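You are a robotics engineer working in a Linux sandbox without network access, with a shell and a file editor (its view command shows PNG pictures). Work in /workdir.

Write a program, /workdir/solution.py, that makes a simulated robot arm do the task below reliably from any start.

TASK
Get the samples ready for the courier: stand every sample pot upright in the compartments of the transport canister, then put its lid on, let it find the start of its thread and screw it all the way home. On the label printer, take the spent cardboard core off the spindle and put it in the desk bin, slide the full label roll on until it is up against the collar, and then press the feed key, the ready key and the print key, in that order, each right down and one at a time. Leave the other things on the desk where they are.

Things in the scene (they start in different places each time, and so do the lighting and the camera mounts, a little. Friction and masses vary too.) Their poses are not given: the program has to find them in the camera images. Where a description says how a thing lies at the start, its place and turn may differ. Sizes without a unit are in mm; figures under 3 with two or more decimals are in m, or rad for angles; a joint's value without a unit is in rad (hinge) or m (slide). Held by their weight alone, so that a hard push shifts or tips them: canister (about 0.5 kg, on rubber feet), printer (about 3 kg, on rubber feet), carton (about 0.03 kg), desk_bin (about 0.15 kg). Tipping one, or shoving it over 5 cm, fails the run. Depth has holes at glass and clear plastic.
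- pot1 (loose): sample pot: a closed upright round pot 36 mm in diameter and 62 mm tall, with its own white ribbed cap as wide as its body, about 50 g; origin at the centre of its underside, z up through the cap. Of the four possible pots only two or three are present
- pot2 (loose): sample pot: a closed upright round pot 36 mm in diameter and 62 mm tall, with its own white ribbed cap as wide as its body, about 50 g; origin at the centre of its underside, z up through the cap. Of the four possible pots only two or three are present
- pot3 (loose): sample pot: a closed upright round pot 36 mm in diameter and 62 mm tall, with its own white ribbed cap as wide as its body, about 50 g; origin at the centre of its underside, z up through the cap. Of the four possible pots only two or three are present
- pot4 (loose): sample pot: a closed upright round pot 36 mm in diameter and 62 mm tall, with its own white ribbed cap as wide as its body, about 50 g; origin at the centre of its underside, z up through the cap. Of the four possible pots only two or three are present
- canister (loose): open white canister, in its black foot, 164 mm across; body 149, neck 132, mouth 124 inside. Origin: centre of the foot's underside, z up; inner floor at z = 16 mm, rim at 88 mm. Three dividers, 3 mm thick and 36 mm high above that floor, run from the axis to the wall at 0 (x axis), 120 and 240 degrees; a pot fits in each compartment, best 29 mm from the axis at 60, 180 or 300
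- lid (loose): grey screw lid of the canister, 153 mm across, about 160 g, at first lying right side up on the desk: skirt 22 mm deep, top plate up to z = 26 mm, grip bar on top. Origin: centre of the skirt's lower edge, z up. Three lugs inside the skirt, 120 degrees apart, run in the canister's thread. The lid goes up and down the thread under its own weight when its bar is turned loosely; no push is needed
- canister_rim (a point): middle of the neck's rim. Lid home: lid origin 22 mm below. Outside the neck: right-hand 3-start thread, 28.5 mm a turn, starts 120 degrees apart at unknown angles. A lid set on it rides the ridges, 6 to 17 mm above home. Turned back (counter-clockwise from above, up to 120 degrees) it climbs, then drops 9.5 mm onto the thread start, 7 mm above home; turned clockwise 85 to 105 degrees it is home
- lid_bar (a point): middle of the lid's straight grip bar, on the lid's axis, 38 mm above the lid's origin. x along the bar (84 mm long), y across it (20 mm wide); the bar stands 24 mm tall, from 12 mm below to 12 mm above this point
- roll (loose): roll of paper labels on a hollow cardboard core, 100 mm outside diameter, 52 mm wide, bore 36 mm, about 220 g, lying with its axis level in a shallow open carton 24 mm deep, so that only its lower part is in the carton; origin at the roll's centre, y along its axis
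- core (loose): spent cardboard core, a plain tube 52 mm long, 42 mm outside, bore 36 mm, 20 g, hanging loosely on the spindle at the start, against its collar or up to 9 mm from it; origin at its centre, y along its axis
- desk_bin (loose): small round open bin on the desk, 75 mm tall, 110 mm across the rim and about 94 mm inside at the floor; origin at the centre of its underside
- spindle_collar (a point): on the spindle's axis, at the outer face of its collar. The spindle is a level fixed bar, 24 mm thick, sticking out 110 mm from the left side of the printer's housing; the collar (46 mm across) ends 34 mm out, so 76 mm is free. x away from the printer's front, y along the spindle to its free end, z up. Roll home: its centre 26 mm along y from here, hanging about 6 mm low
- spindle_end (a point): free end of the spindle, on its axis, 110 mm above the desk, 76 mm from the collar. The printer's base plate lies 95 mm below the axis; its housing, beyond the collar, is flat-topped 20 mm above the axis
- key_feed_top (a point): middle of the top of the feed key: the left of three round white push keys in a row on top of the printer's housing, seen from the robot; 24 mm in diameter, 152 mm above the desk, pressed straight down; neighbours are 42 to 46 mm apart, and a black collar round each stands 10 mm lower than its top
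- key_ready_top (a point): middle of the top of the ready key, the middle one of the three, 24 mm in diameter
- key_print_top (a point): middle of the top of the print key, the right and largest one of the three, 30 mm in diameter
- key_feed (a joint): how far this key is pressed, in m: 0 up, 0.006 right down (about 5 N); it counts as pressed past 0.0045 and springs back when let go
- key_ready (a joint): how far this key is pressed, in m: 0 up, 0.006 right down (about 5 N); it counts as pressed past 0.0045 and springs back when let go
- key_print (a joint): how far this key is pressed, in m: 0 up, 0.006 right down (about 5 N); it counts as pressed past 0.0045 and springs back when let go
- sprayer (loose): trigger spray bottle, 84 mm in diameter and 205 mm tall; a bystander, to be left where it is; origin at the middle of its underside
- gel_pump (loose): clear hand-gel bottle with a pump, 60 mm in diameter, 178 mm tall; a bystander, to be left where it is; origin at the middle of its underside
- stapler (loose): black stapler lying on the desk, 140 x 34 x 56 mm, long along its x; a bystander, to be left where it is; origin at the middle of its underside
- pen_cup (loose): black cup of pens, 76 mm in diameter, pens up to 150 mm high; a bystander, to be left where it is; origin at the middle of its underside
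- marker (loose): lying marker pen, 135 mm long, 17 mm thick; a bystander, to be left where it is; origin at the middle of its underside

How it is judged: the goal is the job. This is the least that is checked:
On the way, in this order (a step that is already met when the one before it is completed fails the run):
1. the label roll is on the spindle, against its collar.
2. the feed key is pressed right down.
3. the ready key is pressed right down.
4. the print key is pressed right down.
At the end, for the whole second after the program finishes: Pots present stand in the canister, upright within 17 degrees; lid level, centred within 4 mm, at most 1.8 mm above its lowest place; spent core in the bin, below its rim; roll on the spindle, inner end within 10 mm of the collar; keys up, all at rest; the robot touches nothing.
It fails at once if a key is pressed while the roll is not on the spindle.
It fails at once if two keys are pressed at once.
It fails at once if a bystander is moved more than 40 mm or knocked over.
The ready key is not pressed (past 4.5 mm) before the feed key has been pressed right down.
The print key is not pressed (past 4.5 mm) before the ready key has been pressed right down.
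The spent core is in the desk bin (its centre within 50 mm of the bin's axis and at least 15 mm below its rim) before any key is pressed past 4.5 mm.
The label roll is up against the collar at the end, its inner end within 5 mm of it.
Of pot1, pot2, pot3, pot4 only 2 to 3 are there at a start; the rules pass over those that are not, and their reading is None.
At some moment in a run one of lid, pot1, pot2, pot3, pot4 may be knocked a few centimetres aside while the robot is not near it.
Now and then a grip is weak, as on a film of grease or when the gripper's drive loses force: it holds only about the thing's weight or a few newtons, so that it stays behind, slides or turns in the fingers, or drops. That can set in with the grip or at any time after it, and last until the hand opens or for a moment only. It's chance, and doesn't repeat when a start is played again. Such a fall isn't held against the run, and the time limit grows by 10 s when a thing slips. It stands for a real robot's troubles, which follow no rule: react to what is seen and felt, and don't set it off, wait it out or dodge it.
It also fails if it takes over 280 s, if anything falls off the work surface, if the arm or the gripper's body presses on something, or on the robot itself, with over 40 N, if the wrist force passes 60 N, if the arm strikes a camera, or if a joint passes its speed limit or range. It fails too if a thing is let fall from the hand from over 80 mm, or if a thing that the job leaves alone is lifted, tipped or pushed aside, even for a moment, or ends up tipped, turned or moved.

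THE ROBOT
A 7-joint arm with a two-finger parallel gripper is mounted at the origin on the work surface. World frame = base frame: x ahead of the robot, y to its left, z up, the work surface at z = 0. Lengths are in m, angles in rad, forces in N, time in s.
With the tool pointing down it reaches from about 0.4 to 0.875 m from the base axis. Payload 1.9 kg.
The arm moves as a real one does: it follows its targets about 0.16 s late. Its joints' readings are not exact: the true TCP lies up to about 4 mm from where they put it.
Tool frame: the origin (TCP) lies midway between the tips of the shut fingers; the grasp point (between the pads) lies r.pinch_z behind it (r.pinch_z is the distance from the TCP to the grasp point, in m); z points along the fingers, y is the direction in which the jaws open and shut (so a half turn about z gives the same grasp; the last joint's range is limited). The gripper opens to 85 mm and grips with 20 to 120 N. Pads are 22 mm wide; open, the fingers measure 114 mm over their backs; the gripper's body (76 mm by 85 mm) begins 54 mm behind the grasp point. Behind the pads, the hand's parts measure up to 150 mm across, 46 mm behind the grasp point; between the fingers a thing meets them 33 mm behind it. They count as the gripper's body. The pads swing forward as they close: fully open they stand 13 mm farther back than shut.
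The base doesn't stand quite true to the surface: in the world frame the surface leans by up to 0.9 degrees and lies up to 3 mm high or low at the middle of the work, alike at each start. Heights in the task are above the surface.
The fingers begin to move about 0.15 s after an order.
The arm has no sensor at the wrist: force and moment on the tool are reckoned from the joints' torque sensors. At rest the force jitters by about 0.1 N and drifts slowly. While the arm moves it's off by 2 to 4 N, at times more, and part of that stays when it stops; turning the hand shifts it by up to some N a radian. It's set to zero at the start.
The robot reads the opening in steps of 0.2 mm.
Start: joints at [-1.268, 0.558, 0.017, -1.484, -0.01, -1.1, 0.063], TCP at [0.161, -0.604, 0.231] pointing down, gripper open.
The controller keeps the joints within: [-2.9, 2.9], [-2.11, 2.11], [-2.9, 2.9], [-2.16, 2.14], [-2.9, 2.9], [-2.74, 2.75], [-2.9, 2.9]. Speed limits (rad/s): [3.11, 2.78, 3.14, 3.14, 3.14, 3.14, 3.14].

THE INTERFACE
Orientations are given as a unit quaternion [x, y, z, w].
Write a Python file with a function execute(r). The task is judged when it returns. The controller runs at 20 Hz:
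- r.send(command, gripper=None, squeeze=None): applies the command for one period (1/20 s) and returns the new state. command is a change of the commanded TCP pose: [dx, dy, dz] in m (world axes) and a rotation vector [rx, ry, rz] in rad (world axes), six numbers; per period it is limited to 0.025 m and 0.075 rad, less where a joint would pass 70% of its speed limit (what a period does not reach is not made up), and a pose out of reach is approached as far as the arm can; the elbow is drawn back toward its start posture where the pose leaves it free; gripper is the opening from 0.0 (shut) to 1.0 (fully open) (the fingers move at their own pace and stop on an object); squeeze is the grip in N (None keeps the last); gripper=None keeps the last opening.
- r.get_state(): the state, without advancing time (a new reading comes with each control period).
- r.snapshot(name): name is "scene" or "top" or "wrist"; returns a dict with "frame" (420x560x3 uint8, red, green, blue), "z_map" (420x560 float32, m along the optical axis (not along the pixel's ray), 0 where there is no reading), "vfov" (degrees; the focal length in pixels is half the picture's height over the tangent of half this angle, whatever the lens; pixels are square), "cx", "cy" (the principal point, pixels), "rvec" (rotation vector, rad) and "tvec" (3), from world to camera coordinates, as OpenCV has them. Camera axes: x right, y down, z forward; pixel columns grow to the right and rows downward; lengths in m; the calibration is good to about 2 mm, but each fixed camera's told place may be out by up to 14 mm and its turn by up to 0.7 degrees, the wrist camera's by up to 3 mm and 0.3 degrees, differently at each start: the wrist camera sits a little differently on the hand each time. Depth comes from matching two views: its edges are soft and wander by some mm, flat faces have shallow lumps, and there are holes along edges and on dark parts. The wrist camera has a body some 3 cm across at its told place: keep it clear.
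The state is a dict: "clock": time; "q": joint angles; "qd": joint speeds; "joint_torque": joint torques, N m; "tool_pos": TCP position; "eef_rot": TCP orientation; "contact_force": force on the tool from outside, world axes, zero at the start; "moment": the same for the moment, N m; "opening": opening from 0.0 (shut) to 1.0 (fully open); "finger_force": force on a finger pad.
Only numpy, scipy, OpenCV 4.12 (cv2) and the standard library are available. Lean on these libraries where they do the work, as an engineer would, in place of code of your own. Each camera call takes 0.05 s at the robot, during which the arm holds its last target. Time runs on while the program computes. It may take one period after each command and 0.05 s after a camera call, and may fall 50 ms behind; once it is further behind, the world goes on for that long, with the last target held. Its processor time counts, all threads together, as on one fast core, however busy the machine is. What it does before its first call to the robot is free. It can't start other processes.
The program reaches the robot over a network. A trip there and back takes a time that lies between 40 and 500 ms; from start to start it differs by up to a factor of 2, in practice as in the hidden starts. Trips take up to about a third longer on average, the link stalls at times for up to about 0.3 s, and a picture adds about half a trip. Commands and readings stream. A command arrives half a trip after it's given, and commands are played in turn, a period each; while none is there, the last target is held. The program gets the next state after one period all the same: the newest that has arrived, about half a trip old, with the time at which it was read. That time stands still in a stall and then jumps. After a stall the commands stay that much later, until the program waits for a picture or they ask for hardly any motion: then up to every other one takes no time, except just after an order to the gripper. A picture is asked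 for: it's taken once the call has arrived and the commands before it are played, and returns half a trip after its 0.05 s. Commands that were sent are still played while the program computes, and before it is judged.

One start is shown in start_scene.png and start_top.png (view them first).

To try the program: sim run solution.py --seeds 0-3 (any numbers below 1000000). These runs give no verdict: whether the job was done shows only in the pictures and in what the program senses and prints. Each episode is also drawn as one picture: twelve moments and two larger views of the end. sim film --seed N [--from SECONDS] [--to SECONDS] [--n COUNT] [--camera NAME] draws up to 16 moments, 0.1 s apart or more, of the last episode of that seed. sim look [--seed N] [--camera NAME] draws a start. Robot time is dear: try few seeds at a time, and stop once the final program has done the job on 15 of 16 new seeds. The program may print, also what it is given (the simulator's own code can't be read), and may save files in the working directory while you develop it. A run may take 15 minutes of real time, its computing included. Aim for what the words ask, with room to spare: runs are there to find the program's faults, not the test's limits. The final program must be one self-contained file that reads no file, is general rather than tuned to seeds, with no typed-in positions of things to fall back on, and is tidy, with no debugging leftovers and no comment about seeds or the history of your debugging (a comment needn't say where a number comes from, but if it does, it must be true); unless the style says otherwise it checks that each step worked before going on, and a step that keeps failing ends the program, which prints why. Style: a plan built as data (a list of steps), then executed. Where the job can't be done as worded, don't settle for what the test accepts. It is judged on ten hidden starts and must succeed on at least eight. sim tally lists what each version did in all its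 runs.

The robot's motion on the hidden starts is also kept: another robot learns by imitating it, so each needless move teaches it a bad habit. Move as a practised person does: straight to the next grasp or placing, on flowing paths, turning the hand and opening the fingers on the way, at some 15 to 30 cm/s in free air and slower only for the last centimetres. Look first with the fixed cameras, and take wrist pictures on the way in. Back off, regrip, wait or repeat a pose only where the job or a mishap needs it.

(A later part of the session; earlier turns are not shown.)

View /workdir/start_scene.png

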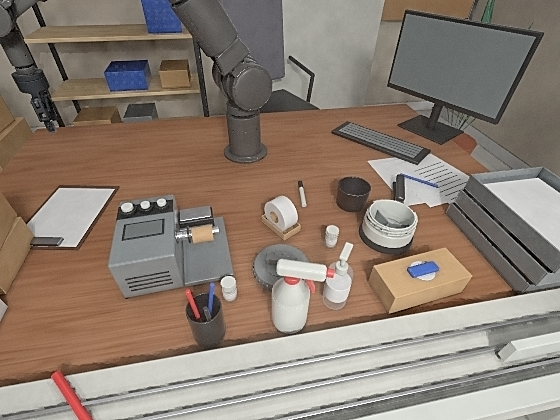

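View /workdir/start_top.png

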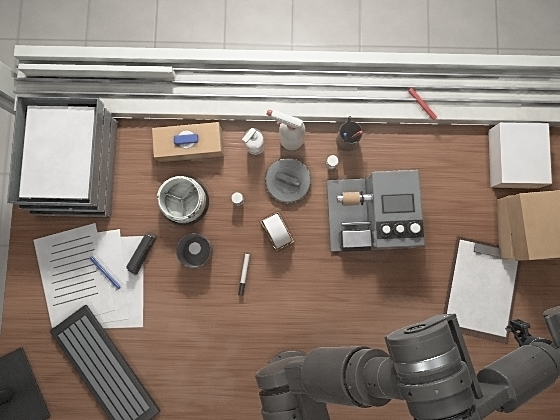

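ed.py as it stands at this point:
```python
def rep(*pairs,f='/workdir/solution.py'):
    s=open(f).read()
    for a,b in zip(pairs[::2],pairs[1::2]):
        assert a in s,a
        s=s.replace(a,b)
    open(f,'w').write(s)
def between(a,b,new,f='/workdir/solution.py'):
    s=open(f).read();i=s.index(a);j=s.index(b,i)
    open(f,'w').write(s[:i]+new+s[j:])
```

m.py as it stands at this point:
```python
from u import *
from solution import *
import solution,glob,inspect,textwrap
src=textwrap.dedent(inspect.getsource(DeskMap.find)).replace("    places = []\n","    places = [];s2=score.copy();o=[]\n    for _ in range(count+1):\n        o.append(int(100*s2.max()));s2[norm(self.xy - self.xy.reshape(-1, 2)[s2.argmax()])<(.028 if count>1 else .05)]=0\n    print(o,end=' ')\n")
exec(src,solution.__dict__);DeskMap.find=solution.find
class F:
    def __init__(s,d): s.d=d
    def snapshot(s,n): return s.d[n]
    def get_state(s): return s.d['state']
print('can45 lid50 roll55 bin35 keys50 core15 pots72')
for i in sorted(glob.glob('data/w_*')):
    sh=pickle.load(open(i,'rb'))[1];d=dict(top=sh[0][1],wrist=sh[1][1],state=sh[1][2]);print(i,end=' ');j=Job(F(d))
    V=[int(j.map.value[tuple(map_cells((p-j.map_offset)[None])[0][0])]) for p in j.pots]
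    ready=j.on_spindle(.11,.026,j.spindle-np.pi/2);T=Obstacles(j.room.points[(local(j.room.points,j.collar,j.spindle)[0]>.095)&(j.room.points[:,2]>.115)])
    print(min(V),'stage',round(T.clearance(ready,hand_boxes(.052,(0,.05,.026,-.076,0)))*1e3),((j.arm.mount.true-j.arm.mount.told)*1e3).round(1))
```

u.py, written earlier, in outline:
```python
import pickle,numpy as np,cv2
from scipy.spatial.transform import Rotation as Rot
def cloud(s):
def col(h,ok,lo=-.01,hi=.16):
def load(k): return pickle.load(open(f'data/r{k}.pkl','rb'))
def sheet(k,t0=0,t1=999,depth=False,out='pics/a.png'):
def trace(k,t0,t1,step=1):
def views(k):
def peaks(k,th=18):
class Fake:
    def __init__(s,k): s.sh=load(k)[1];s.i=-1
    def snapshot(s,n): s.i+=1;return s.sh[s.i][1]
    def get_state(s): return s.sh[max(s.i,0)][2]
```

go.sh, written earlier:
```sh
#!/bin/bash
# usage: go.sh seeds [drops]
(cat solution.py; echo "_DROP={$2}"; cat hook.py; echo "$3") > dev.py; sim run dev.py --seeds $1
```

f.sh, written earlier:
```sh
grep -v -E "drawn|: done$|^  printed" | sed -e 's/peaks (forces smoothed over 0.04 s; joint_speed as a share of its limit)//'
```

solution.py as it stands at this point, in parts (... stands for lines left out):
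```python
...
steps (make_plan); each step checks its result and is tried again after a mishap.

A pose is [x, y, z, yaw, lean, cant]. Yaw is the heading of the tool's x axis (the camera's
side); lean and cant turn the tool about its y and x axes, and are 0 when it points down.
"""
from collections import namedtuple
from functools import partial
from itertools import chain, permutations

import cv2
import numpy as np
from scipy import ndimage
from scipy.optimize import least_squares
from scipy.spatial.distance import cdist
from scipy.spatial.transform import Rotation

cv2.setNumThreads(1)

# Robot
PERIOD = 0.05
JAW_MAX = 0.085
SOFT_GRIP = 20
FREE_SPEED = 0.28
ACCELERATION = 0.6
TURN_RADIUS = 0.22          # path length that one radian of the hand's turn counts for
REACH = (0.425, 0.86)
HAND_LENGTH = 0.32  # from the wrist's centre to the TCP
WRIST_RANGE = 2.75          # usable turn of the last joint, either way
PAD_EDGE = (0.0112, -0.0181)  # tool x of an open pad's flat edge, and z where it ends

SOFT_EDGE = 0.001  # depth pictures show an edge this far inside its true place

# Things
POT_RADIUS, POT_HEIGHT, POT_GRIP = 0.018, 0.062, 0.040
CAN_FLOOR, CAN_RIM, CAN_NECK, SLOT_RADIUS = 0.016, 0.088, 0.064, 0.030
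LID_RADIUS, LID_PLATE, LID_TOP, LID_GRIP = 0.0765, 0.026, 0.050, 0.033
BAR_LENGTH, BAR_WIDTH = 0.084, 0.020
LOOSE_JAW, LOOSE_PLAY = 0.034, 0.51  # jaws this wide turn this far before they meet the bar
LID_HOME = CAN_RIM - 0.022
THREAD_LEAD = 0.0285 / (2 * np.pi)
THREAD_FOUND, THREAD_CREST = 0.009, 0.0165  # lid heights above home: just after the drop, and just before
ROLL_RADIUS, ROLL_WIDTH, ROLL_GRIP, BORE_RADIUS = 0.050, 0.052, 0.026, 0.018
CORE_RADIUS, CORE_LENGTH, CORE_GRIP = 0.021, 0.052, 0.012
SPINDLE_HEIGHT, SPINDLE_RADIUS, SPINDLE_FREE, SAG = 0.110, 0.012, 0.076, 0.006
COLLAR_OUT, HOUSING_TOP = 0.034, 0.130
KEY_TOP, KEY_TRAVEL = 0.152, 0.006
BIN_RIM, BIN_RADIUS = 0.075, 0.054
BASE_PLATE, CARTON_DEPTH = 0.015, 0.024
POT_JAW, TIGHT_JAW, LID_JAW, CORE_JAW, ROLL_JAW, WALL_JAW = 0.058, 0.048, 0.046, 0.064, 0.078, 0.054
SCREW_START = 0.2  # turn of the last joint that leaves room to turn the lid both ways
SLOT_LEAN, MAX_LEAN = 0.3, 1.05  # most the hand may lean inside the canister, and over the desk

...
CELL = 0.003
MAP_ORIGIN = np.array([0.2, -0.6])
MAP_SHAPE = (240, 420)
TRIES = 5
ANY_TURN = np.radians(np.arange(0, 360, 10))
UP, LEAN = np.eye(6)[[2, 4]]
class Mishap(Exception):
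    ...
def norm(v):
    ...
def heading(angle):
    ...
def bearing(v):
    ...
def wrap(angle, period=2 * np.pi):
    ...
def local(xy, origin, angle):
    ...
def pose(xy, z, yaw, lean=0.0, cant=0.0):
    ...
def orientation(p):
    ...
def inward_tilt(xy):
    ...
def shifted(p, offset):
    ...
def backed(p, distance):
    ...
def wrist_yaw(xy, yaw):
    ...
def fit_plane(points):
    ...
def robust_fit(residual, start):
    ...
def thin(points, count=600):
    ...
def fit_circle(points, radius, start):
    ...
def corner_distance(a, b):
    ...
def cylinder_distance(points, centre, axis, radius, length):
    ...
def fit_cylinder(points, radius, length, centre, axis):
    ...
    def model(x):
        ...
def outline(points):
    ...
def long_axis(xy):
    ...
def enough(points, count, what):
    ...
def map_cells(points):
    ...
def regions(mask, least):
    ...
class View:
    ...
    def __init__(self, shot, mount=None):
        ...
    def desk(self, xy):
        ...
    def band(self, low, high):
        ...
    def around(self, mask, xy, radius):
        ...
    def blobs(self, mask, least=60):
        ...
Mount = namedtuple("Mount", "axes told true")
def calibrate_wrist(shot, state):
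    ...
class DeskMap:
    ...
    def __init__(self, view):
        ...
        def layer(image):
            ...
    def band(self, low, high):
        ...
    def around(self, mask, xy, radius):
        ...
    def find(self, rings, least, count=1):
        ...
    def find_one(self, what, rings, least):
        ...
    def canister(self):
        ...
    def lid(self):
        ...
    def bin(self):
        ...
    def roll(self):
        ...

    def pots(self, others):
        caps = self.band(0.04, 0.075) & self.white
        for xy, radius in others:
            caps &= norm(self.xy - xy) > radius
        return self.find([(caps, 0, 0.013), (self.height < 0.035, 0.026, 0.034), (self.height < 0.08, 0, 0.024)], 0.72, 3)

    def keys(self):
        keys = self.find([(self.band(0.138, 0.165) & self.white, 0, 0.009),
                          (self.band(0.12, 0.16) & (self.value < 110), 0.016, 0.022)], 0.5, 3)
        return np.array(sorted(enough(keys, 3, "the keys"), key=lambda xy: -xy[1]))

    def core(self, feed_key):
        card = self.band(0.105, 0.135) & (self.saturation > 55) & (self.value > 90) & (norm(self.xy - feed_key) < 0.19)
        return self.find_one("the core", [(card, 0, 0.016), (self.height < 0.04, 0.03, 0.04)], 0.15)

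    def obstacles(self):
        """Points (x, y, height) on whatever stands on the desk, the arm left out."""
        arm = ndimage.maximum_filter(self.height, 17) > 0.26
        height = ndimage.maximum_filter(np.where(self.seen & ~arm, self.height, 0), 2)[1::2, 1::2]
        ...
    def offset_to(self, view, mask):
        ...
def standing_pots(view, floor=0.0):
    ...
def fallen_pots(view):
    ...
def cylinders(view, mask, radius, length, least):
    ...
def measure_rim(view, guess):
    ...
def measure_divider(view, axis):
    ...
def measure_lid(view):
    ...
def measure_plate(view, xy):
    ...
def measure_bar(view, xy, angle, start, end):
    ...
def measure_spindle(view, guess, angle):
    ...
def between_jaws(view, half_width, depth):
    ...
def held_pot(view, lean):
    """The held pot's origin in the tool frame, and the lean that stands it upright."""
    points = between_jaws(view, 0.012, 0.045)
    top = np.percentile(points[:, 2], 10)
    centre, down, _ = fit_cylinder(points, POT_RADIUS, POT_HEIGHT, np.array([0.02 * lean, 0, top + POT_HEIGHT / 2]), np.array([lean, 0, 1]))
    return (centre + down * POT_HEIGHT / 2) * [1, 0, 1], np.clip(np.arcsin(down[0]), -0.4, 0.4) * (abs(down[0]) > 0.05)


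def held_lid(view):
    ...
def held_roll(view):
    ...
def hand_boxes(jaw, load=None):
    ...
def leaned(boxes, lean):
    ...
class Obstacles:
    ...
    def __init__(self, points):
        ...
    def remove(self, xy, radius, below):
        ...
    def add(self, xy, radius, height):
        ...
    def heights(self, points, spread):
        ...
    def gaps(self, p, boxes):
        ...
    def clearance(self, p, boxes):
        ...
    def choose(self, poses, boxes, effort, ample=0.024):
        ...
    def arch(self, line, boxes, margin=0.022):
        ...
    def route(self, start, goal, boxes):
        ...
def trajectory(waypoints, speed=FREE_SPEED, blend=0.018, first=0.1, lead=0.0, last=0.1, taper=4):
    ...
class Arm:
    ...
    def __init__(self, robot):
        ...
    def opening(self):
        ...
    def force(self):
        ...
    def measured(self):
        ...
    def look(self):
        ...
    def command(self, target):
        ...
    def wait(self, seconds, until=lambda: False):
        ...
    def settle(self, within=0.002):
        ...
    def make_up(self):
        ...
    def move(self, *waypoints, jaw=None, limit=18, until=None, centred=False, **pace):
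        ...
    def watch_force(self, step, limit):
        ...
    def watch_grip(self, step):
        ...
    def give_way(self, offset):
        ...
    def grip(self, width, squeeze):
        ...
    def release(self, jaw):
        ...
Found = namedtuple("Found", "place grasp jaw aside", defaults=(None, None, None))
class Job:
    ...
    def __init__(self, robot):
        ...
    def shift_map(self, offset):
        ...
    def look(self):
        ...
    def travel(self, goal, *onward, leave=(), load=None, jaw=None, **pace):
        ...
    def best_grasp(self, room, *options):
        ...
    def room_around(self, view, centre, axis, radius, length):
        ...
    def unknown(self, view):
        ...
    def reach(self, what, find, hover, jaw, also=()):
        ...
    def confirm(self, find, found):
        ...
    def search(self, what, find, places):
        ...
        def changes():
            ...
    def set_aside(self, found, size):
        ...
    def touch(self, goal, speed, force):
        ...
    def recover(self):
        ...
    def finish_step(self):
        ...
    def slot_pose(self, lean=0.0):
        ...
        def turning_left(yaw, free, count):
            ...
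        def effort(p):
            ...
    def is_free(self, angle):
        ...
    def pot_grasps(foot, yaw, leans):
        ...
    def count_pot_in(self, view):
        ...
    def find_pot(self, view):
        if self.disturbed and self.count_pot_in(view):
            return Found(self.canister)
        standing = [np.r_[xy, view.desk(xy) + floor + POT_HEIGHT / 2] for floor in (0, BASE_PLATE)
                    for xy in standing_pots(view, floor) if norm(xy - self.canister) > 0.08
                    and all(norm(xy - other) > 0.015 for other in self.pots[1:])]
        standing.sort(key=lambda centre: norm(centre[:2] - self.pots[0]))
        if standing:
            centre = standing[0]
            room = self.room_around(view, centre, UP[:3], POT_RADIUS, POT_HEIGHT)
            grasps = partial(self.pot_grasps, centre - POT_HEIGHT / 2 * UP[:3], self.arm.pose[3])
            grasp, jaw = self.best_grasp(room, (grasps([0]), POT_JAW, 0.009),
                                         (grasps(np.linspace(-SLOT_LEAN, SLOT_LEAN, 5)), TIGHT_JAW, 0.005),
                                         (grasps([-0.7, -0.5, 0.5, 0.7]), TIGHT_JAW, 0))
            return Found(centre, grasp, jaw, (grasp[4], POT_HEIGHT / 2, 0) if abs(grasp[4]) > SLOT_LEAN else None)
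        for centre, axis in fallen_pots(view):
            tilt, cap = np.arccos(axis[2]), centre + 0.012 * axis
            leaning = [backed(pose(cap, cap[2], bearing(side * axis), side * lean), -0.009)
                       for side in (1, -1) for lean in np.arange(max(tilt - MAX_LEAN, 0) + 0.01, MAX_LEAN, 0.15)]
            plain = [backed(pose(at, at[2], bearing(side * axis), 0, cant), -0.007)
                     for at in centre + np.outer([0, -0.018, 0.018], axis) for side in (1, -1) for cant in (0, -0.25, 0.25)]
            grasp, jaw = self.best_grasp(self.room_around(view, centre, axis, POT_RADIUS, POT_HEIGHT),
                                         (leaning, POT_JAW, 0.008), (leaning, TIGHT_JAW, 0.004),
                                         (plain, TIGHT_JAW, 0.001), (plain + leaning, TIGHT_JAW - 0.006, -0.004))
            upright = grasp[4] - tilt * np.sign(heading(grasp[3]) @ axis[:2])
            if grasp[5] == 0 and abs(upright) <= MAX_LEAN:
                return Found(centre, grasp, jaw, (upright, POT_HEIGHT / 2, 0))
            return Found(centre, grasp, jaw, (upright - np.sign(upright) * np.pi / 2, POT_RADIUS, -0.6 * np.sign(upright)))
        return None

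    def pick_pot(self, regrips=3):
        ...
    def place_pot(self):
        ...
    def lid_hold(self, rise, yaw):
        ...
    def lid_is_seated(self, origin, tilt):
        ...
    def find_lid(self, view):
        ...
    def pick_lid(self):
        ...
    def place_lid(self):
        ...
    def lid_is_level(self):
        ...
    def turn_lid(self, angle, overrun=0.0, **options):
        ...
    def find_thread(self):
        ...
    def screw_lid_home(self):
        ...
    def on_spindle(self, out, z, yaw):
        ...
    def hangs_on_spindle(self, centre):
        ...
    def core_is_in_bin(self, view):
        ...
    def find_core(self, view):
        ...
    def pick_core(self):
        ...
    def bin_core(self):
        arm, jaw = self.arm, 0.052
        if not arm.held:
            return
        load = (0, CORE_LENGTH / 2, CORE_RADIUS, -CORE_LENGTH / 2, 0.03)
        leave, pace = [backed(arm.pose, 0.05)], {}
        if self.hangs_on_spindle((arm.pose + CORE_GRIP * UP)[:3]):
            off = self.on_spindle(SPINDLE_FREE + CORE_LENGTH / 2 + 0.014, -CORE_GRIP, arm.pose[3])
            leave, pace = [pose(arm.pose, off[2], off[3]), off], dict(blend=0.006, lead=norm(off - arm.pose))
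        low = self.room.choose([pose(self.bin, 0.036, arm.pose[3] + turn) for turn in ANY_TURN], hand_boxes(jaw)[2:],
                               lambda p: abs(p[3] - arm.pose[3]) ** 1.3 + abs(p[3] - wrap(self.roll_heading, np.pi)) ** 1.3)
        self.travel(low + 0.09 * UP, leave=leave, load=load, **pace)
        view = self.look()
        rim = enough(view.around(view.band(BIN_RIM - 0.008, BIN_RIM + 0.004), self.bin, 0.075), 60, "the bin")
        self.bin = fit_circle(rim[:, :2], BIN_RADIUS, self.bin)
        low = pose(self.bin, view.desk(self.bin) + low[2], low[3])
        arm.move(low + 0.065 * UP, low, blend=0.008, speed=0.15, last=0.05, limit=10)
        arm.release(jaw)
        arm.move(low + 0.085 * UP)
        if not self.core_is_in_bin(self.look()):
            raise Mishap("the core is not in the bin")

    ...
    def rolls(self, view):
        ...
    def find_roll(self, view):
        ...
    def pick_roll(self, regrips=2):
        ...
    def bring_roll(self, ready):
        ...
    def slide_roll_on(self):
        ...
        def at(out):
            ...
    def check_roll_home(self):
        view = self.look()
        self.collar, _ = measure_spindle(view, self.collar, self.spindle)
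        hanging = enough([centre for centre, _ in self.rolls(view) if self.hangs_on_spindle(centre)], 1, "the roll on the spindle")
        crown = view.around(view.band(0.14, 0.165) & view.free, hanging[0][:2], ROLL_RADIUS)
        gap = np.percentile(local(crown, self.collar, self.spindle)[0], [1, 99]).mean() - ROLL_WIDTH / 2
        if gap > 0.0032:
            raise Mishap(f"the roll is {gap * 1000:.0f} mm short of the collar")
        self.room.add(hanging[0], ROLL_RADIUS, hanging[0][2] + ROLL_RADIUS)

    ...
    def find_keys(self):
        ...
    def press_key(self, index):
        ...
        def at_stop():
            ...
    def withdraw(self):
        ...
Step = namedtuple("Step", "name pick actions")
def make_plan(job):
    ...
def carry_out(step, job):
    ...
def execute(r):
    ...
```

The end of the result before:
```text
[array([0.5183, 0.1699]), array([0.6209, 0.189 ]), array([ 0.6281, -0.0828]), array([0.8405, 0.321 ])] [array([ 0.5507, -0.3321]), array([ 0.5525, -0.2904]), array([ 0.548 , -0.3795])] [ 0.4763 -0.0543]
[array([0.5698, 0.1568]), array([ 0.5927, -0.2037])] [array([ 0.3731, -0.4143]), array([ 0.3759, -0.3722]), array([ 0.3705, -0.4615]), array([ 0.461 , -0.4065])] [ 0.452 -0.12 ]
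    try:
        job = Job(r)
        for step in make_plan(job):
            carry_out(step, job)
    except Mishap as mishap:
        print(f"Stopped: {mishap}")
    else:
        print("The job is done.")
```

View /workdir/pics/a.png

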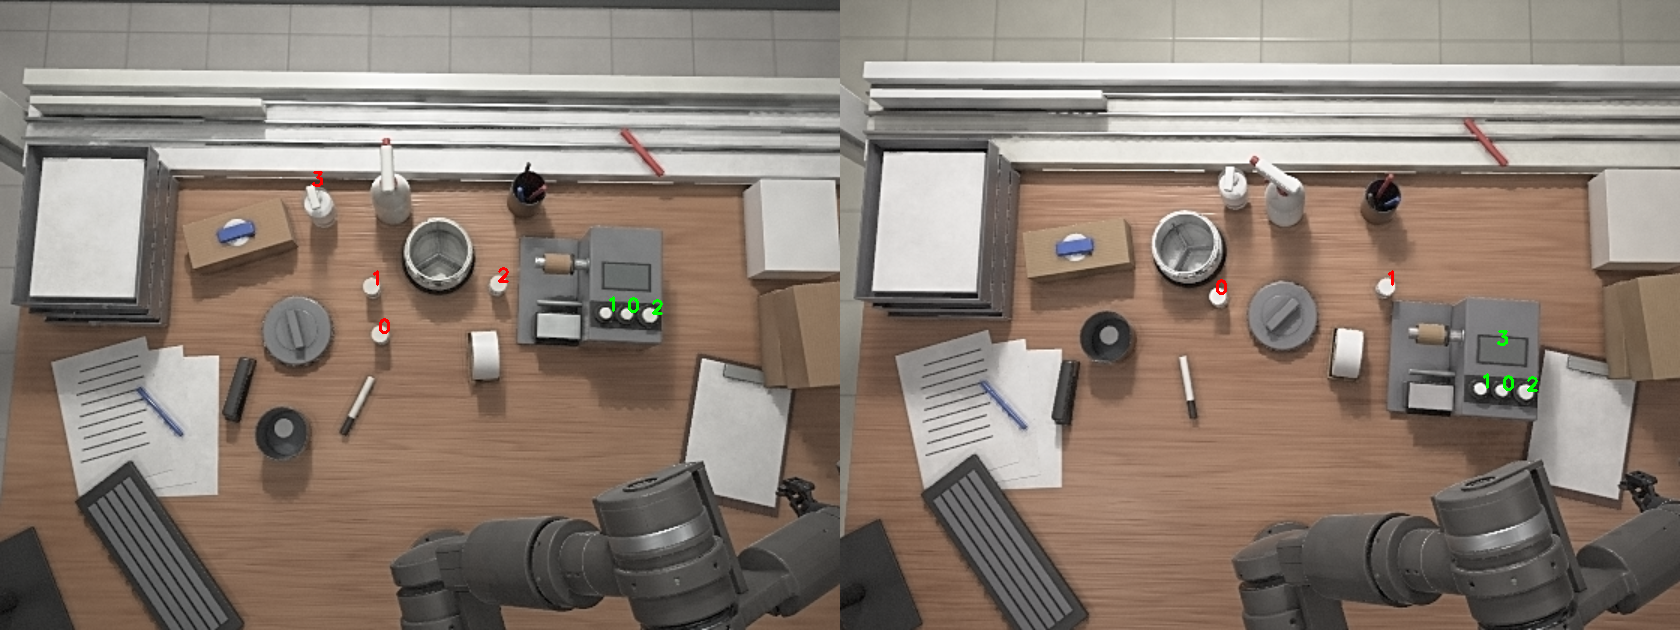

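```bash
cd /workdir && python3 - <<'E'
from ed import *
between("    def keys(self):","    def core(self, feed",'''    def keys(self):
        """The three white discs in dark collars that best form an even row, from left to right."""
        discs = self.find([(self.band(0.138, 0.165) & self.white, 0, 0.009),
                           (self.band(0.12, 0.16) & (self.value < 110), 0.016, 0.022)], 0.5, 6)
        rows = combinations(sorted(enough(discs, 3, "the keys"), key=lambda xy: -xy[1]), 3)
        return np.array(min(rows, key=lambda row: norm(pdist(row) - KEY_SPACING * np.array([1, 2, 1]))))

''')
rep("import chain, permutations","import chain, combinations, permutations","import cdist","import cdist, pdist",
"KEY_TOP, KEY_TRAVEL = 0.152, 0.006","KEY_TOP, KEY_TRAVEL, KEY_SPACING = 0.152, 0.006, 0.044",
"        return self.find([(caps, 0, 0.013), (self.height < 0.035, 0.026, 0.034), (self.height < 0.08, 0, 0.024)], 0.72, 3)",
"        return self.find([(caps, 0, 0.013), (self.height < 0.035, 0.026, 0.034),\n                          (self.height < 0.08, 0, 0.024)], 0.86, 3)")
E
python3 m.py; awk 'length>120{print FILENAME":"NR": "$0}' solution.py
```

```text
can45 lid50 roll55 bin35 keys50 core15 pots72
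data/w_-10.pkl [97, 24] [100, 21] [100, 30] [81, 18] [100, 97, 94, 45, 36, 33, 31] [60, 3] [99, 96, 42, 41] 224 stage 100 [-3.4 -0.1 -2.8]
data/w_-19.pkl [87, 23] [99, 35] [100, 25] [85, 15] [100, 100, 92, 23, 20, 19, 19] [64, 3] [99, 99, 99, 38] 215 stage 100 [-3.1  1.6 -1.6]
data/w_-25.pkl [88, 23] [99, 26] [100, 39] [91, 21] [98, 98, 90, 45, 37, 28, 26] [64, 10] [99, 99, 40, 38] 219 stage 100 [ 0.5 -1.  -0.4]
data/w_-76.pkl [90, 21] [99, 30] [100, 32] [70, 27] [100, 96, 85, 46, 45, 28, 27] [66, 11] [99, 99, 99, 49] 220 stage 100 [-0.6 -0.8 -2.8]
data/w_121.pkl [88, 20] [100, 23] [100, 29] [86, 21] [100, 98, 97, 56, 48, 48, 28] [56, 6] [99, 99, 99, 47] 203 stage 100 [ 0.9  0.3 -1.4]
data/w_127.pkl [87, 24] [99, 26] [100, 25] [88, 25] [98, 96, 84, 16, 14, 13, 13] [65, 4] [99, 99, 99, 41] 204 stage 100 [-1.1 -1.7 -1.8]
data/w_133.pkl [95, 24] [99, 22] [100, 30] [85, 22] [100, 98, 93, 52, 48, 27, 25] [66, 4] [99, 99, 99, 38] 167 stage 100 [ 0.5 -0.4 -3.1]
data/w_136.pkl [94, 22] [99, 25] [100, 34] [89, 18] [100, 100, 98, 34, 34, 25, 25] [63, 1] [99, 99, 99, 39] 222 stage 100 [ 0.5  0.9 -1.6]
data/w_226.pkl [91, 23] [100, 22] [100, 33] [86, 17] [100, 100, 93, 92, 43, 35, 23] [68, 2] [99, 99, 46, 38] 227 stage 100 [ 0.2 -0.3 -0.8]
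data/w_241.pkl [96, 24] [99, 22] [100, 36] [81, 28] [98, 96, 93, 10, 9, 8, 8] [68, 10] [99, 99, 38, 38] 218 stage 100 [ 0.5 -1.3 -1.9]
data/w_319.pkl [92, 24] [100, 22] [100, 20] [85, 23] [100, 95, 89, 59, 50, 29, 28] [60, 21] [99, 99, 99, 39] 194 stage 100 [-1.7 -2.6 -1.4]
data/w_343.pkl [92, 22] [100, 22] [100, 37] [89, 24] [100, 98, 90, 47, 42, 27, 25] [49, 24] [99, 99, 99, 48] 214 stage 100 [ 0.7  0.  -0.3]
data/w_349.pkl [94, 22] [99, 22] [100, 21] [77, 29] [100, 100, 93, 47, 46, 29, 27] [62, 0] [99, 99, 38, 38] 217 stage 100 [-1.1  1.1 -2.3]
data/w_361.pkl [96, 28] [99, 20] [100, 39] [94, 29] [97, 96, 96, 53, 52, 32, 31] [50, 2] [99, 99, 40, 37] 231 stage 78 [-1.4 -0.3 -0.2]
data/w_388.pkl [92, 22] [100, 22] [100, 24] [82, 30] [100, 96, 94, 55, 52, 40, 32] [45, 14] [99, 99, 99, 39] 215 stage 100 [ 0.2  0.  -3. ]
data/w_397.pkl [89, 24] [99, 22] [100, 28] [83, 24] [100, 97, 92, 32, 18, 17, 13] [60, 15] [99, 99, 52, 38] 218 stage 100 [-0.4  0.4 -1.8]
data/w_40.pkl [86, 22] [98, 33] [100, 26] [87, 16] [100, 100, 90, 24, 21, 19, 17] [72, 8] [99, 99, 39, 38] 224 stage 100 [-2.2  0.5 -3.5]
data/w_424.pkl [96, 20] [99, 22] [100, 31] [83, 20] [100, 100, 89, 45, 43, 27, 25] [54, 8] [99, 99, 98, 39] 221 stage 87 [-1.8  0.1 -3.5]
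data/w_43.pkl [88, 24] [99, 21] [100, 31] [73, 25] [100, 98, 93, 54, 45, 30, 27] [58, 2] [99, 99, 48, 40] 224 stage 100 [-0.2 -0.5 -0.5]
data/w_445.pkl [96, 22] [99, 21] [100, 20] [71, 14] [98, 96, 93, 44, 25, 19, 17] [60, 5] [99, 99, 40, 39] 227 stage 100 [ 0.5  2.1 -2. ]
data/w_46.pkl [93, 26] [99, 22] [100, 30] [86, 15] [100, 100, 92, 21, 16, 15, 12] [45, 11] [99, 99, 99, 83] 208 stage 100 [-1.4 -2.5 -1.7]
data/w_67.pkl [90, 23] [99, 23] [100, 37] [85, 19] [100, 98, 95, 20, 18, 17, 16] [55, 7] [99, 99, 99, 44] 156 stage 100 [ 2.  -0.6 -0.5]
data/w_7.pkl [91, 22] [100, 23] [100, 35] [74, 27] [98, 98, 95, 30, 26, 20, 19] [72, 27] [99, 99, 99, 42] 195 stage 100 [-1.5  0.1 -3.1]
data/w_76.pkl [88, 22] [99, 29] [100, 38] [80, 26] [100, 100, 92, 48, 48, 30, 26] [63, 2] [99, 99, 99, 50] 150 stage 100 [-2.6 -1.9 -0.7]
data/w_79.pkl [94, 24] [99, 21] [100, 17] [84, 21] [100, 100, 95, 51, 43, 32, 26] [61, 2] [99, 99, 50, 47] 218 stage 100 [-1.3  1.4 -2.7]
solution.py:105:     return Rotation.from_rotvec(max(REACH[0] - norm(xy[:2]), 0) / HAND_LENGTH * np.r_[heading(bearing(xy) + np.pi / 2), 0])
solution.py:411:         centre, axis, share = fit_cylinder(np.vstack([label, cap]), POT_RADIUS, 0.1, middle + 0.015 * inward + axis / 2, axis)
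solution.py:426:         for drop, axis in ((radius, [*heading(angle + np.pi / 2), 0]), (radius, [*heading(angle), 0]), (length / 2, UP[:3])):
solution.py:458:     support = (np.abs(normals @ seeds.T - np.sum(normals * seeds, axis=1)[:, None]) < 0.002) & (cdist(seeds, seeds) < 0.15)
solution.py:519:     centre, down, _ = fit_cylinder(points, POT_RADIUS, POT_HEIGHT, np.array([0.02 * lean, 0, top + POT_HEIGHT / 2]), np.array([lean, 0, 1]))
solution.py:637:         way = min(ways, key=lambda way: norm(np.diff(np.vstack([start, way, goal])[:, :3], axis=0)).sum() + way[:, 2].max())
solution.py:990:             arm.move(backed(arm.pose, 0.02), pose(backed(arm.pose, 0.02), max(self.clear_z, arm.pose[2] + 0.02), *arm.pose[3:]))
solution.py:1059:                      for at in centre + np.outer([0, -0.018, 0.018], axis) for side in (1, -1) for cant in (0, -0.25, 0.25)]
solution.py:1066:             return Found(centre, grasp, jaw, (upright - np.sign(upright) * np.pi / 2, POT_RADIUS, -0.6 * np.sign(upright)))
solution.py:1233:         for centre, axis in cylinders(view, card & self.unknown(view), (CORE_RADIUS + BORE_RADIUS) / 2, CORE_LENGTH, 300):
solution.py:1245:         found = self.reach("the core", self.find_core, pose(self.core, 0.18, self.spindle - np.pi), CORE_JAW, also=[self.bin])
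solution.py:1260:                                lambda p: abs(p[3] - arm.pose[3]) ** 1.3 + abs(p[3] - wrap(self.roll_heading, np.pi)) ** 1.3)
solution.py:1299:                               [0, side * (ROLL_RADIUS + BORE_RADIUS) / 2, -0.02]) for yaw in ANY_TURN[::2] for side in (-1, 1)]
solution.py:1301:             return Found(centre, *self.best_grasp(room, (grasps, WALL_JAW, 0)), (lean - np.pi / 2, ROLL_RADIUS + 0.002, 0))
solution.py:1327:         entries = [shifted(ready, [-back, -out, 0]) for back, out in ((0, 0.03), (0.03, 0.02), (0.06, 0.018), (0.09, 0.018))]
solution.py:1328:         entry = Obstacles(self.room.points[beyond]).choose(entries, hand_boxes(ROLL_WIDTH, load), lambda p: 10 * norm(p - ready))
solution.py:1352:             arm.move(lined_up, at(ROLL_WIDTH / 2 + 0.002), blend=0.002, speed=0.09, first=0.035, lead=0.014, last=0.025, limit=12)
solution.py:1365:         hanging = enough([centre for centre, _ in self.rolls(view) if self.hangs_on_spindle(centre)], 1, "the roll on the spindle")
```

```bash
cd /workdir && python3 - <<'E'
from ed import *
rep("caps = self.band(0.04, 0.075) & self.white\n","caps = self.band(0.04, 0.075) & self.white & ndimage.binary_closing(self.seen, np.ones((3, 3)))\n",
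"0, 0.024)], 0.86, 3)","0, 0.024)], 0.78, 3)",
"    return Rotation.from_rotvec(max(REACH[0] - norm(xy[:2]), 0) / HAND_LENGTH * np.r_[heading(bearing(xy) + np.pi / 2), 0])",
"    angle = max(REACH[0] - norm(xy[:2]), 0) / HAND_LENGTH\n    return Rotation.from_rotvec(angle * np.r_[heading(bearing(xy) + np.pi / 2), 0])",
"        centre, axis, share = fit_cylinder(np.vstack([label, cap]), POT_RADIUS, 0.1, middle + 0.015 * inward + axis / 2, axis)",
"        guess = middle + 0.015 * inward + axis / 2\n        centre, axis, share = fit_cylinder(np.vstack([label, cap]), POT_RADIUS, 0.1, guess, axis)",
"(radius, [*heading(angle), 0]), (length / 2, UP[:3])):","(radius, [*heading(angle), 0]),\n                           (length / 2, UP[:3])):",
"    support = (np.abs(normals @ seeds.T - np.sum(normals * seeds, axis=1)[:, None]) < 0.002) & (cdist(seeds, seeds) < 0.15)",
"    support = np.abs(normals @ seeds.T - np.sum(normals * seeds, axis=1)[:, None]) < 0.002\n    support &= cdist(seeds, seeds) < 0.15",
"""    top = np.percentile(points[:, 2], 10)
    centre, down, _ = fit_cylinder(points, POT_RADIUS, POT_HEIGHT, np.array([0.02 * lean, 0, top + POT_HEIGHT / 2]), np.array([lean, 0, 1]))""",
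"""    guess = np.array([0.02 * lean, 0, np.percentile(points[:, 2], 10) + POT_HEIGHT / 2])
    centre, down, _ = fit_cylinder(points, POT_RADIUS, POT_HEIGHT, guess, np.array([lean, 0, 1]))""",
"""        way = min(ways, key=lambda way: norm(np.diff(np.vstack([start, way, goal])[:, :3], axis=0)).sum() + way[:, 2].max())
        return [*way, goal]""",
"""        costs = [norm(np.diff(np.vstack([start, way, goal])[:, :3], axis=0)).sum() + way[:, 2].max() for way in ways]
        return [*ways[np.argmin(costs)], goal]""",
"            arm.move(backed(arm.pose, 0.02), pose(backed(arm.pose, 0.02), max(self.clear_z, arm.pose[2] + 0.02), *arm.pose[3:]))",
"            out = backed(arm.pose, 0.02)\n            arm.move(out, pose(out, max(self.clear_z, arm.pose[2] + 0.02), *out[3:]))",
"axis) for side in (1, -1) for cant in (0, -0.25, 0.25)]","axis)\n                     for side in (1, -1) for cant in (0, -0.25, 0.25)]",
"            return Found(centre, grasp, jaw, (upright - np.sign(upright) * np.pi / 2, POT_RADIUS, -0.6 * np.sign(upright)))",
"            sense = np.sign(upright)\n            return Found(centre, grasp, jaw, (upright - sense * np.pi / 2, POT_RADIUS, -0.6 * sense))",
"        for centre, axis in cylinders(view, card & self.unknown(view), (CORE","        card &= self.unknown(view)\n        for centre, axis in cylinders(view, card, (CORE",
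"""        found = self.reach("the core", self.find_core, pose(self.core, 0.18, self.spindle - np.pi), CORE_JAW, also=[self.bin])""",
"""        hover = pose(self.core, 0.18, self.spindle - np.pi)
        found = self.reach("the core", self.find_core, hover, CORE_JAW, also=[self.bin])""",
"""        low = self.room.choose([pose(self.bin, 0.036, arm.pose[3] + turn) for turn in ANY_TURN], hand_boxes(jaw)[2:],
                               lambda p: abs(p[3] - arm.pose[3]) ** 1.3 + abs(p[3] - wrap(self.roll_heading, np.pi)) ** 1.3)""",
"""        yaws = np.array([arm.pose[3], wrap(self.roll_heading, np.pi)])
        low = self.room.choose([pose(self.bin, 0.036, arm.pose[3] + turn) for turn in ANY_TURN], hand_boxes(jaw)[2:],
                               lambda p: np.sum(np.abs(p[3] - yaws) ** 1.3))""",
"/ 2, -0.02]) for yaw in ANY_TURN[::2]","/ 2, -0.02])\n                      for yaw in ANY_TURN[::2]",
"            return Found(centre, *self.best_grasp(room, (grasps, WALL_JAW, 0)), (lean - np.pi / 2, ROLL_RADIUS + 0.002, 0))",
"            grasp, jaw = self.best_grasp(room, (grasps, WALL_JAW, 0))\n            return Found(centre, grasp, jaw, (lean - np.pi / 2, ROLL_RADIUS + 0.002, 0))",
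"        entries = [shifted(ready, [-back, -out, 0]) for back","        entries = [shifted(ready, [-back, -out, 0])\n                   for back",
"hand_boxes(ROLL_WIDTH, load), lambda p: 10","hand_boxes(ROLL_WIDTH, load),\n                                                           lambda p: 10",
"at(ROLL_WIDTH / 2 + 0.002), blend=0.002, speed=0.09, first","at(ROLL_WIDTH / 2 + 0.002),\n                     blend=0.002, speed=0.09, first",
"""        hanging = enough([centre for centre, _ in self.rolls(view) if self.hangs_on_spindle(centre)], 1, "the roll on the spindle")
""","""        hanging = [centre for centre, _ in self.rolls(view) if self.hangs_on_spindle(centre)]
        centre = enough(hanging, 1, "the roll on the spindle")[0]
""","hanging[0][:2]","centre[:2]","self.room.add(hanging[0], ROLL_RADIUS, hanging[0][2]","self.room.add(centre, ROLL_RADIUS, centre[2]",
"""TURN_RADIUS = 0.22          #""","TURN_RADIUS = 0.22  #","WRIST_RANGE = 2.75          #","WRIST_RANGE = 2.75  #")
E
python3 m.py | sed 's/.*\] \(\[[0-9, ]*\]\) [0-9]* stage.*/\1/' | tr '\n' ' '; awk 'length>120{print FILENAME":"NR": "$0}' solution.py; python3 -m pyflakes solution.py 2>&1 | head
python3 - <<'E'
import re,ast
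s=open('/workdir/solution.py').read()
names=set(re.findall(r'def (\w+)',s))|set(re.findall(r'\b[A-Z][A-Z_]+\b',s))|set(re.findall(r'self\.(\w+)',s))
print([n for n in names if len(re.findall(r'\b'+n+r'\b',s))<2])
E
```

```bash
cd /workdir && ./go.sh 3,4,10 | ./f.sh; sim tally | tail -2
```

```text
can45 lid50 roll55 bin35 keys50 core15 pots72 [98, 96, 37, 37] [99, 99, 99, 38] [99, 99, 40, 38] [99, 99, 99, 49] [99, 99, 99, 47] [99, 99, 99, 41] [99, 99, 99, 38] [99, 99, 99, 39] [99, 99, 46, 38] [99, 99, 38, 38] [99, 99, 99, 39] [99, 99, 99, 48] [99, 99, 38, 38] [99, 99, 40, 37] [99, 99, 99, 39] [99, 99, 52, 38] [99, 98, 39, 38] [99, 99, 98, 39] [99, 99, 40, 37] [99, 99, 40, 39] [99, 99, 99, 39] [99, 99, 99, 39] [99, 99, 99, 40] [99, 99, 99, 50] [99, 99, 47, 39] ['CC_STAT_AREA', 'MORPH_GRADIENT', 'TM_SQDIFF', 'execute', 'BORDER_CONSTANT']
```

```text
seed 3: ran (68.33 s, 0.15 s of it while the program computed)
  : {'wrist_N': 22.89, 'joint_speed': 0.32}
     48.3 s  slide the roll onto the spindle: it slipped out of the fingers
     51.9 s  slide the roll onto the spindle: it slipped out of the fingers
    The job is done.
    rec 6831
    weak 12 [(47.82, 8.6, 78), (47.86, 7.3, 78), (47.92, 7.1, 79), (47.97, 6.2, 82), (48.02, 4.8, 88), (48.07, 2.7, 95), (51.43, 8.1, 78), (51.48, 5.9, 78), (51.53, 5.7, 79), (51.58, 5.4, 83), (51.63, 3.9, 88), (51.68, 1.6, 95)]
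seed 4: ran (70.19 s, 0.3 s of it while the program computed)
  : {'wrist_N': 24.44, 'joint_speed': 0.35}
    The job is done.
    rec 2362
seed 10: ran (70.7 s, 0.28 s of it while the program computed)
  : {'wrist_N': 20.97, 'joint_speed': 0.36}
    The job is done.
    rec 6017
3 run
version 22, dev.py: 3 runs, on seeds 3-4,10; peak wrist force 24 N, highest fall 10 mm, largest shift of a thing to be left alone 0 mm
The program as it stands hasn't run.
```

```bash
cd /workdir && python3 -c "
from u import *
trace('6831',47,48.4,2);print();trace('6831',50.6,52,2);print();trace('6831',54,56,2)"; ls -t pics | head -5
```

```text
47.02 [536.7   7.5  78.4] [ 1.2 -1.5 16. ] yaw -8 F [-2.7  0.2 -0.8] Mz -0.03 g 78 77.9 0
47.12 [536.7   7.5  76. ] [ 0.6 -1.  10.5] yaw -8 F [-1.3 -1.2 -2.1] Mz -0.07 g 78 77.9 0
47.22 [536.7   7.5  76. ] [ 0.4 -0.6  5.4] yaw -8 F [-2.1 -0.9 -2.4] Mz -0.06 g 0 77.9 0
47.32 [536.7   7.5  77.5] [ 0.2 -0.5  1. ] yaw -8 F [-2.7 -2.4 -2.9] Mz -0.13 g 0 77.9 0
47.42 [536.7   7.5  77.5] [-0.1 -0.4  0.3] yaw -8 F [-2.9 -1.8 -2.2] Mz -0.11 g 0 69.0 0
47.52 [536.7   7.5  77.5] [-0.5 -0.4  0.4] yaw -8 F [-3.  -1.8 -2.2] Mz -0.12 g 0 54.5 0
47.62 [536.7   7.5  78.3] [-0.9 -0.5 -0.3] yaw -8 F [-1.5 -1.9  2.4] Mz -0.15 g 0 51.3 21
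47.72 [536.7   7.5  84. ] [-1.3 -0.5 -5.9] yaw -8 F [-2.7 -2.7 -1. ] Mz -0.15 g 0 51.3 21
47.82 [536.7   7.5  94.5] [ -1.7  -0.4 -16.3] yaw -8 F [-1.4 -1.7 -2.4] Mz -0.10 g 0 51.5 9
47.92 [536.8   6.7 108.9] [ -5.4   0.3 -29.6] yaw -8 F [-1.6  1.1 -3.1] Mz -0.02 g 0 51.5 7
48.02 [537.2   2.9 118.1] [ -4.7   4.1 -29.7] yaw -8 F [-1.7 -1.3 -4.9] Mz -0.10 g 0 51.5 5
48.12 [537.9  -5.6 122.8] [ -2.9  11.9 -19.7] yaw -8 F [-2.7 -0.7 -1.3] Mz -0.06 g 0 45.5 0
48.22 [538.6 -12.8 125.5] [ -1.5  18.2 -10. ] yaw -7 F [-0.5  0.9 -2.6] Mz 0.00 g 0 29.9 0
48.32 [538.9 -15.8 126.7] [-0.7 15.9 -4.4] yaw -7 F [-1.8  1.4 -1.2] Mz 0.02 g 0 14.0 0

50.63 [536.6   7.2  78.4] [-0.6 -0.4 15.1] yaw -8 F [-0.8 -1.1 -2.3] Mz -0.05 g 78 77.9 0
50.73 [536.6   7.2  76.1] [-0.4 -0.4 10.1] yaw -8 F [-2.6 -0.4 -1.5] Mz -0.05 g 78 77.9 0
50.83 [536.6   7.2  76.1] [-0.2 -0.4  5.1] yaw -8 F [-2.2  0.1 -2.5] Mz -0.03 g 0 77.9 0
50.93 [536.6   7.2  77.6] [-0.2 -0.4  0.8] yaw -8 F [-2.9 -1.3 -2.4] Mz -0.09 g 0 77.9 0
51.03 [536.6   7.2  77.6] [-0.1 -0.4  0.2] yaw -8 F [-2.5 -0.7 -1.7] Mz -0.06 g 0 69.0 0
51.13 [536.6   7.2  77.6] [-0.3 -0.4  0.3] yaw -8 F [-2.2 -1.  -1.3] Mz -0.07 g 0 54.5 0
51.23 [536.6   7.2  78.4] [-0.3 -0.4 -0.4] yaw -8 F [-1.6  0.4  3. ] Mz -0.07 g 0 51.3 21
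51.33 [536.6   7.2  84.1] [-0.5 -0.3 -6.1] yaw -8 F [-1.2 -0.8 -1.5] Mz -0.06 g 0 51.3 21
51.43 [536.6   7.2  94.6] [ -0.6  -0.4 -16.6] yaw -8 F [-1.5 -0.3 -3.2] Mz -0.04 g 0 51.5 8
51.53 [536.7   6.3 109. ] [ -3.8   0.3 -29.1] yaw -8 F [-1.5  0.5 -4.2] Mz -0.06 g 0 51.7 6
51.63 [537.    2.6 118.1] [ -6.4   3.9 -29.6] yaw -8 F [-3.1 -0.5 -4.8] Mz -0.07 g 0 51.7 4
51.73 [537.8  -5.9 122.8] [ -4.1  12.1 -19.7] yaw -8 F [-1.7 -0.7 -1.8] Mz -0.05 g 0 45.8 0
51.83 [538.5 -13.  125.6] [ -2.2  18.8 -10.1] yaw -8 F [-2.   1.  -2.8] Mz -0.02 g 0 30.1 0
51.93 [538.8 -16.1 126.8] [-1.4 16.  -4.6] yaw -7 F [-2.4 -0.6 -2.3] Mz -0.07 g 0 14.3 0

54.00 [536.7   7.1  99.7] [ 0.4 -0.5 33. ] yaw -8 F [-2.2 -1.8  0.6] Mz -0.10 g 78 77.9 0
54.10 [536.7   7.1  89.8] [-0.1 -0.6 28.4] yaw -8 F [-2.  -1.6 -1.7] Mz -0.09 g 78 77.9 0
54.19 [536.7   7.1  83.1] [-0.4 -0.6 22.6] yaw -8 F [-1.9 -1.2 -0.4] Mz -0.07 g 78 77.9 0
54.30 [536.7   7.1  78.5] [-0.7 -0.7 15.4] yaw -8 F [-0.3 -1.2  0.7] Mz -0.05 g 78 77.9 0
54.40 [536.7   7.1  76.1] [-0.6 -0.7 10.3] yaw -8 F [-2.9 -0.1 -0.5] Mz -0.05 g 78 77.9 0
54.50 [536.7   7.1  76.1] [-0.4 -0.7  5.4] yaw -8 F [-0.9 -1.3 -0.7] Mz -0.07 g 0 77.9 0
54.60 [536.7   7.1  77.6] [-0.3 -0.6  1.1] yaw -8 F [-2.2 -0.6 -0.8] Mz -0.06 g 0 77.9 0
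54.70 [536.7   7.1  77.6] [-0.3 -0.6  0.4] yaw -8 F [-2.2 -0.4  0. ] Mz -0.05 g 0 69.0 0
54.80 [536.7   7.1  77.6] [-0.3 -0.4  0.4] yaw -8 F [-2.4 -0.6 -0.1] Mz -0.05 g 0 54.5 0
54.90 [536.7   7.1  78.4] [-0.2 -0.4 -0.3] yaw -8 F [-2.9 -0.   9. ] Mz -0.10 g 0 51.3 21
55.00 [536.7   7.1  84.1] [-0.2 -0.4 -6. ] yaw -8 F [-3.3 -0.3  8.4] Mz -0.12 g 0 51.3 21
55.10 [536.7   7.1  94.6] [ -0.2  -0.4 -16.5] yaw -8 F [-3.3 -0.2  8.4] Mz -0.13 g 0 51.3 21
55.20 [536.7   6.3 108.9] [ -2.7   0.4 -29.3] yaw -8 F [-1.5 -0.3 -5. ] Mz -0.03 g 0 51.3 21
55.30 [537.1   2.5 118.1] [ -6.8   4.3 -30.7] yaw -8 F [-2.8 -2.1 -4.4] Mz -0.11 g 0 51.3 21
55.40 [537.9  -6.  122.8] [ -5.3  13.6 -21.1] yaw -8 F [-3.8 -0.1 -6. ] Mz -0.07 g 0 50.4 56
55.50 [539.2 -21.  125.1] [ -3.2  26.9 -10.5] yaw -8 F [-3.8 -0.7 -5. ] Mz -0.11 g 0 50.4 56
55.59 [541.2 -41.9 127. ] [-3.8 41.3 -5.8] yaw -7 F [-2.9  0.2 -3.2] Mz -0.07 g 0 50.4 56
55.70 [543.6 -68.  129.3] [-5.2 52.3 -4.7] yaw -7 F [-1.9 -0.  -3.8] Mz -0.05 g 0 50.4 56
55.80 [545.9 -93.5 131.6] [-6.3 56.5 -4.6] yaw -6 F [-2.3  0.9 -5.9] Mz -0.00 g 0 50.4 56
55.90 [ 547.8 -113.5  133.4] [-6.  52.3 -3.2] yaw -5 F [-2.5 -0.7 -4.2] Mz -0.06 g 0 50.4 56
56.00 [ 551.  -127.4  134.6] [-6.4 41.6 -0.5] yaw -5 F [-2.5 -1.6 -2.7] Mz -0.09 g 0 50.4 56
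film_106_10.png
film_106_4.png
film_106_3.png
a.png
film_103_123.png
```

View /workdir/pics/film_106_4.png

```bash
cd /workdir && md5sum solution.py && sim run solution.py --seeds 200-203 | tee final1.txt | ./f.sh; sim tally | tail -1; grep drawn final1.txt
```

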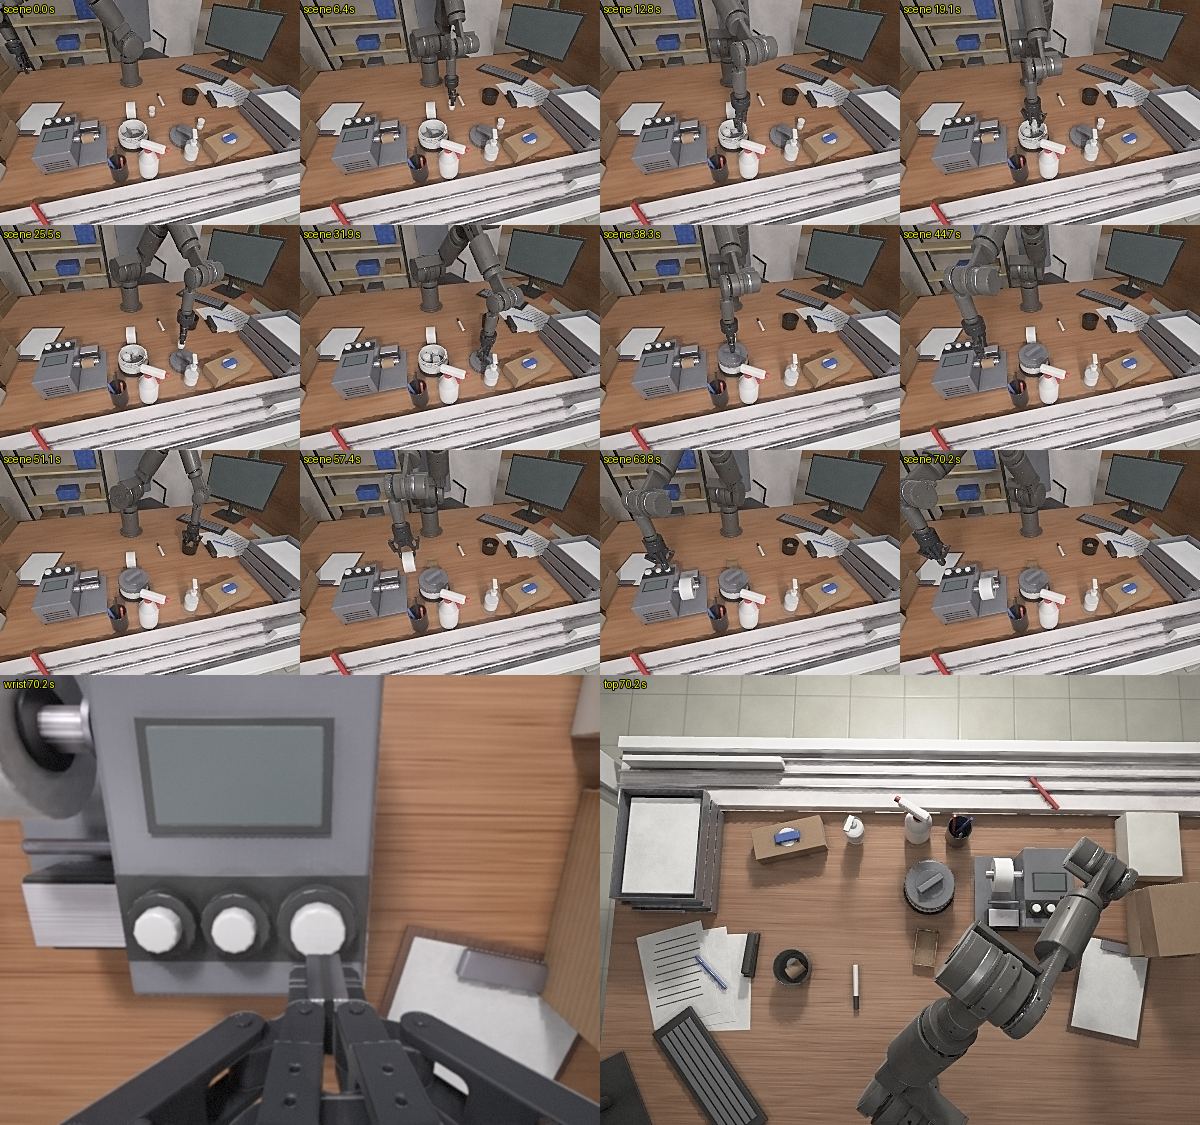

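```text
49881ac97ef423303b21ddda1cc93aff  solution.py
seed 200: ran (68.82 s, 0.11 s of it while the program computed)
  : {'wrist_N': 28.28, 'joint_speed': 0.38}
    The job is done.
seed 201: ran (71.25 s, 0.2 s of it while the program computed)
  : {'wrist_N': 22.48, 'joint_speed': 0.34}
    The job is done.
seed 202: ran (57.31 s, 0.11 s of it while the program computed)
  : {'wrist_N': 21.57, 'joint_speed': 0.37}
    The job is done.
seed 203: ran (67.02 s, 0.11 s of it while the program computed)
  : {'wrist_N': 24.26, 'joint_speed': 0.35}
    The job is done.
4 run
version 23, solution.py as it stands: 4 runs, on seeds 200-203; peak wrist force 28 N, highest fall 14 mm, largest shift of a thing to be left alone 12 mm
seed 200 drawn, picture: /workdir/pics/film_110_200.png
seed 201 drawn, picture: /workdir/pics/film_110_201.png
seed 202 drawn, picture: /workdir/pics/film_110_202.png
seed 203 drawn, picture: /workdir/pics/film_110_203.png
```

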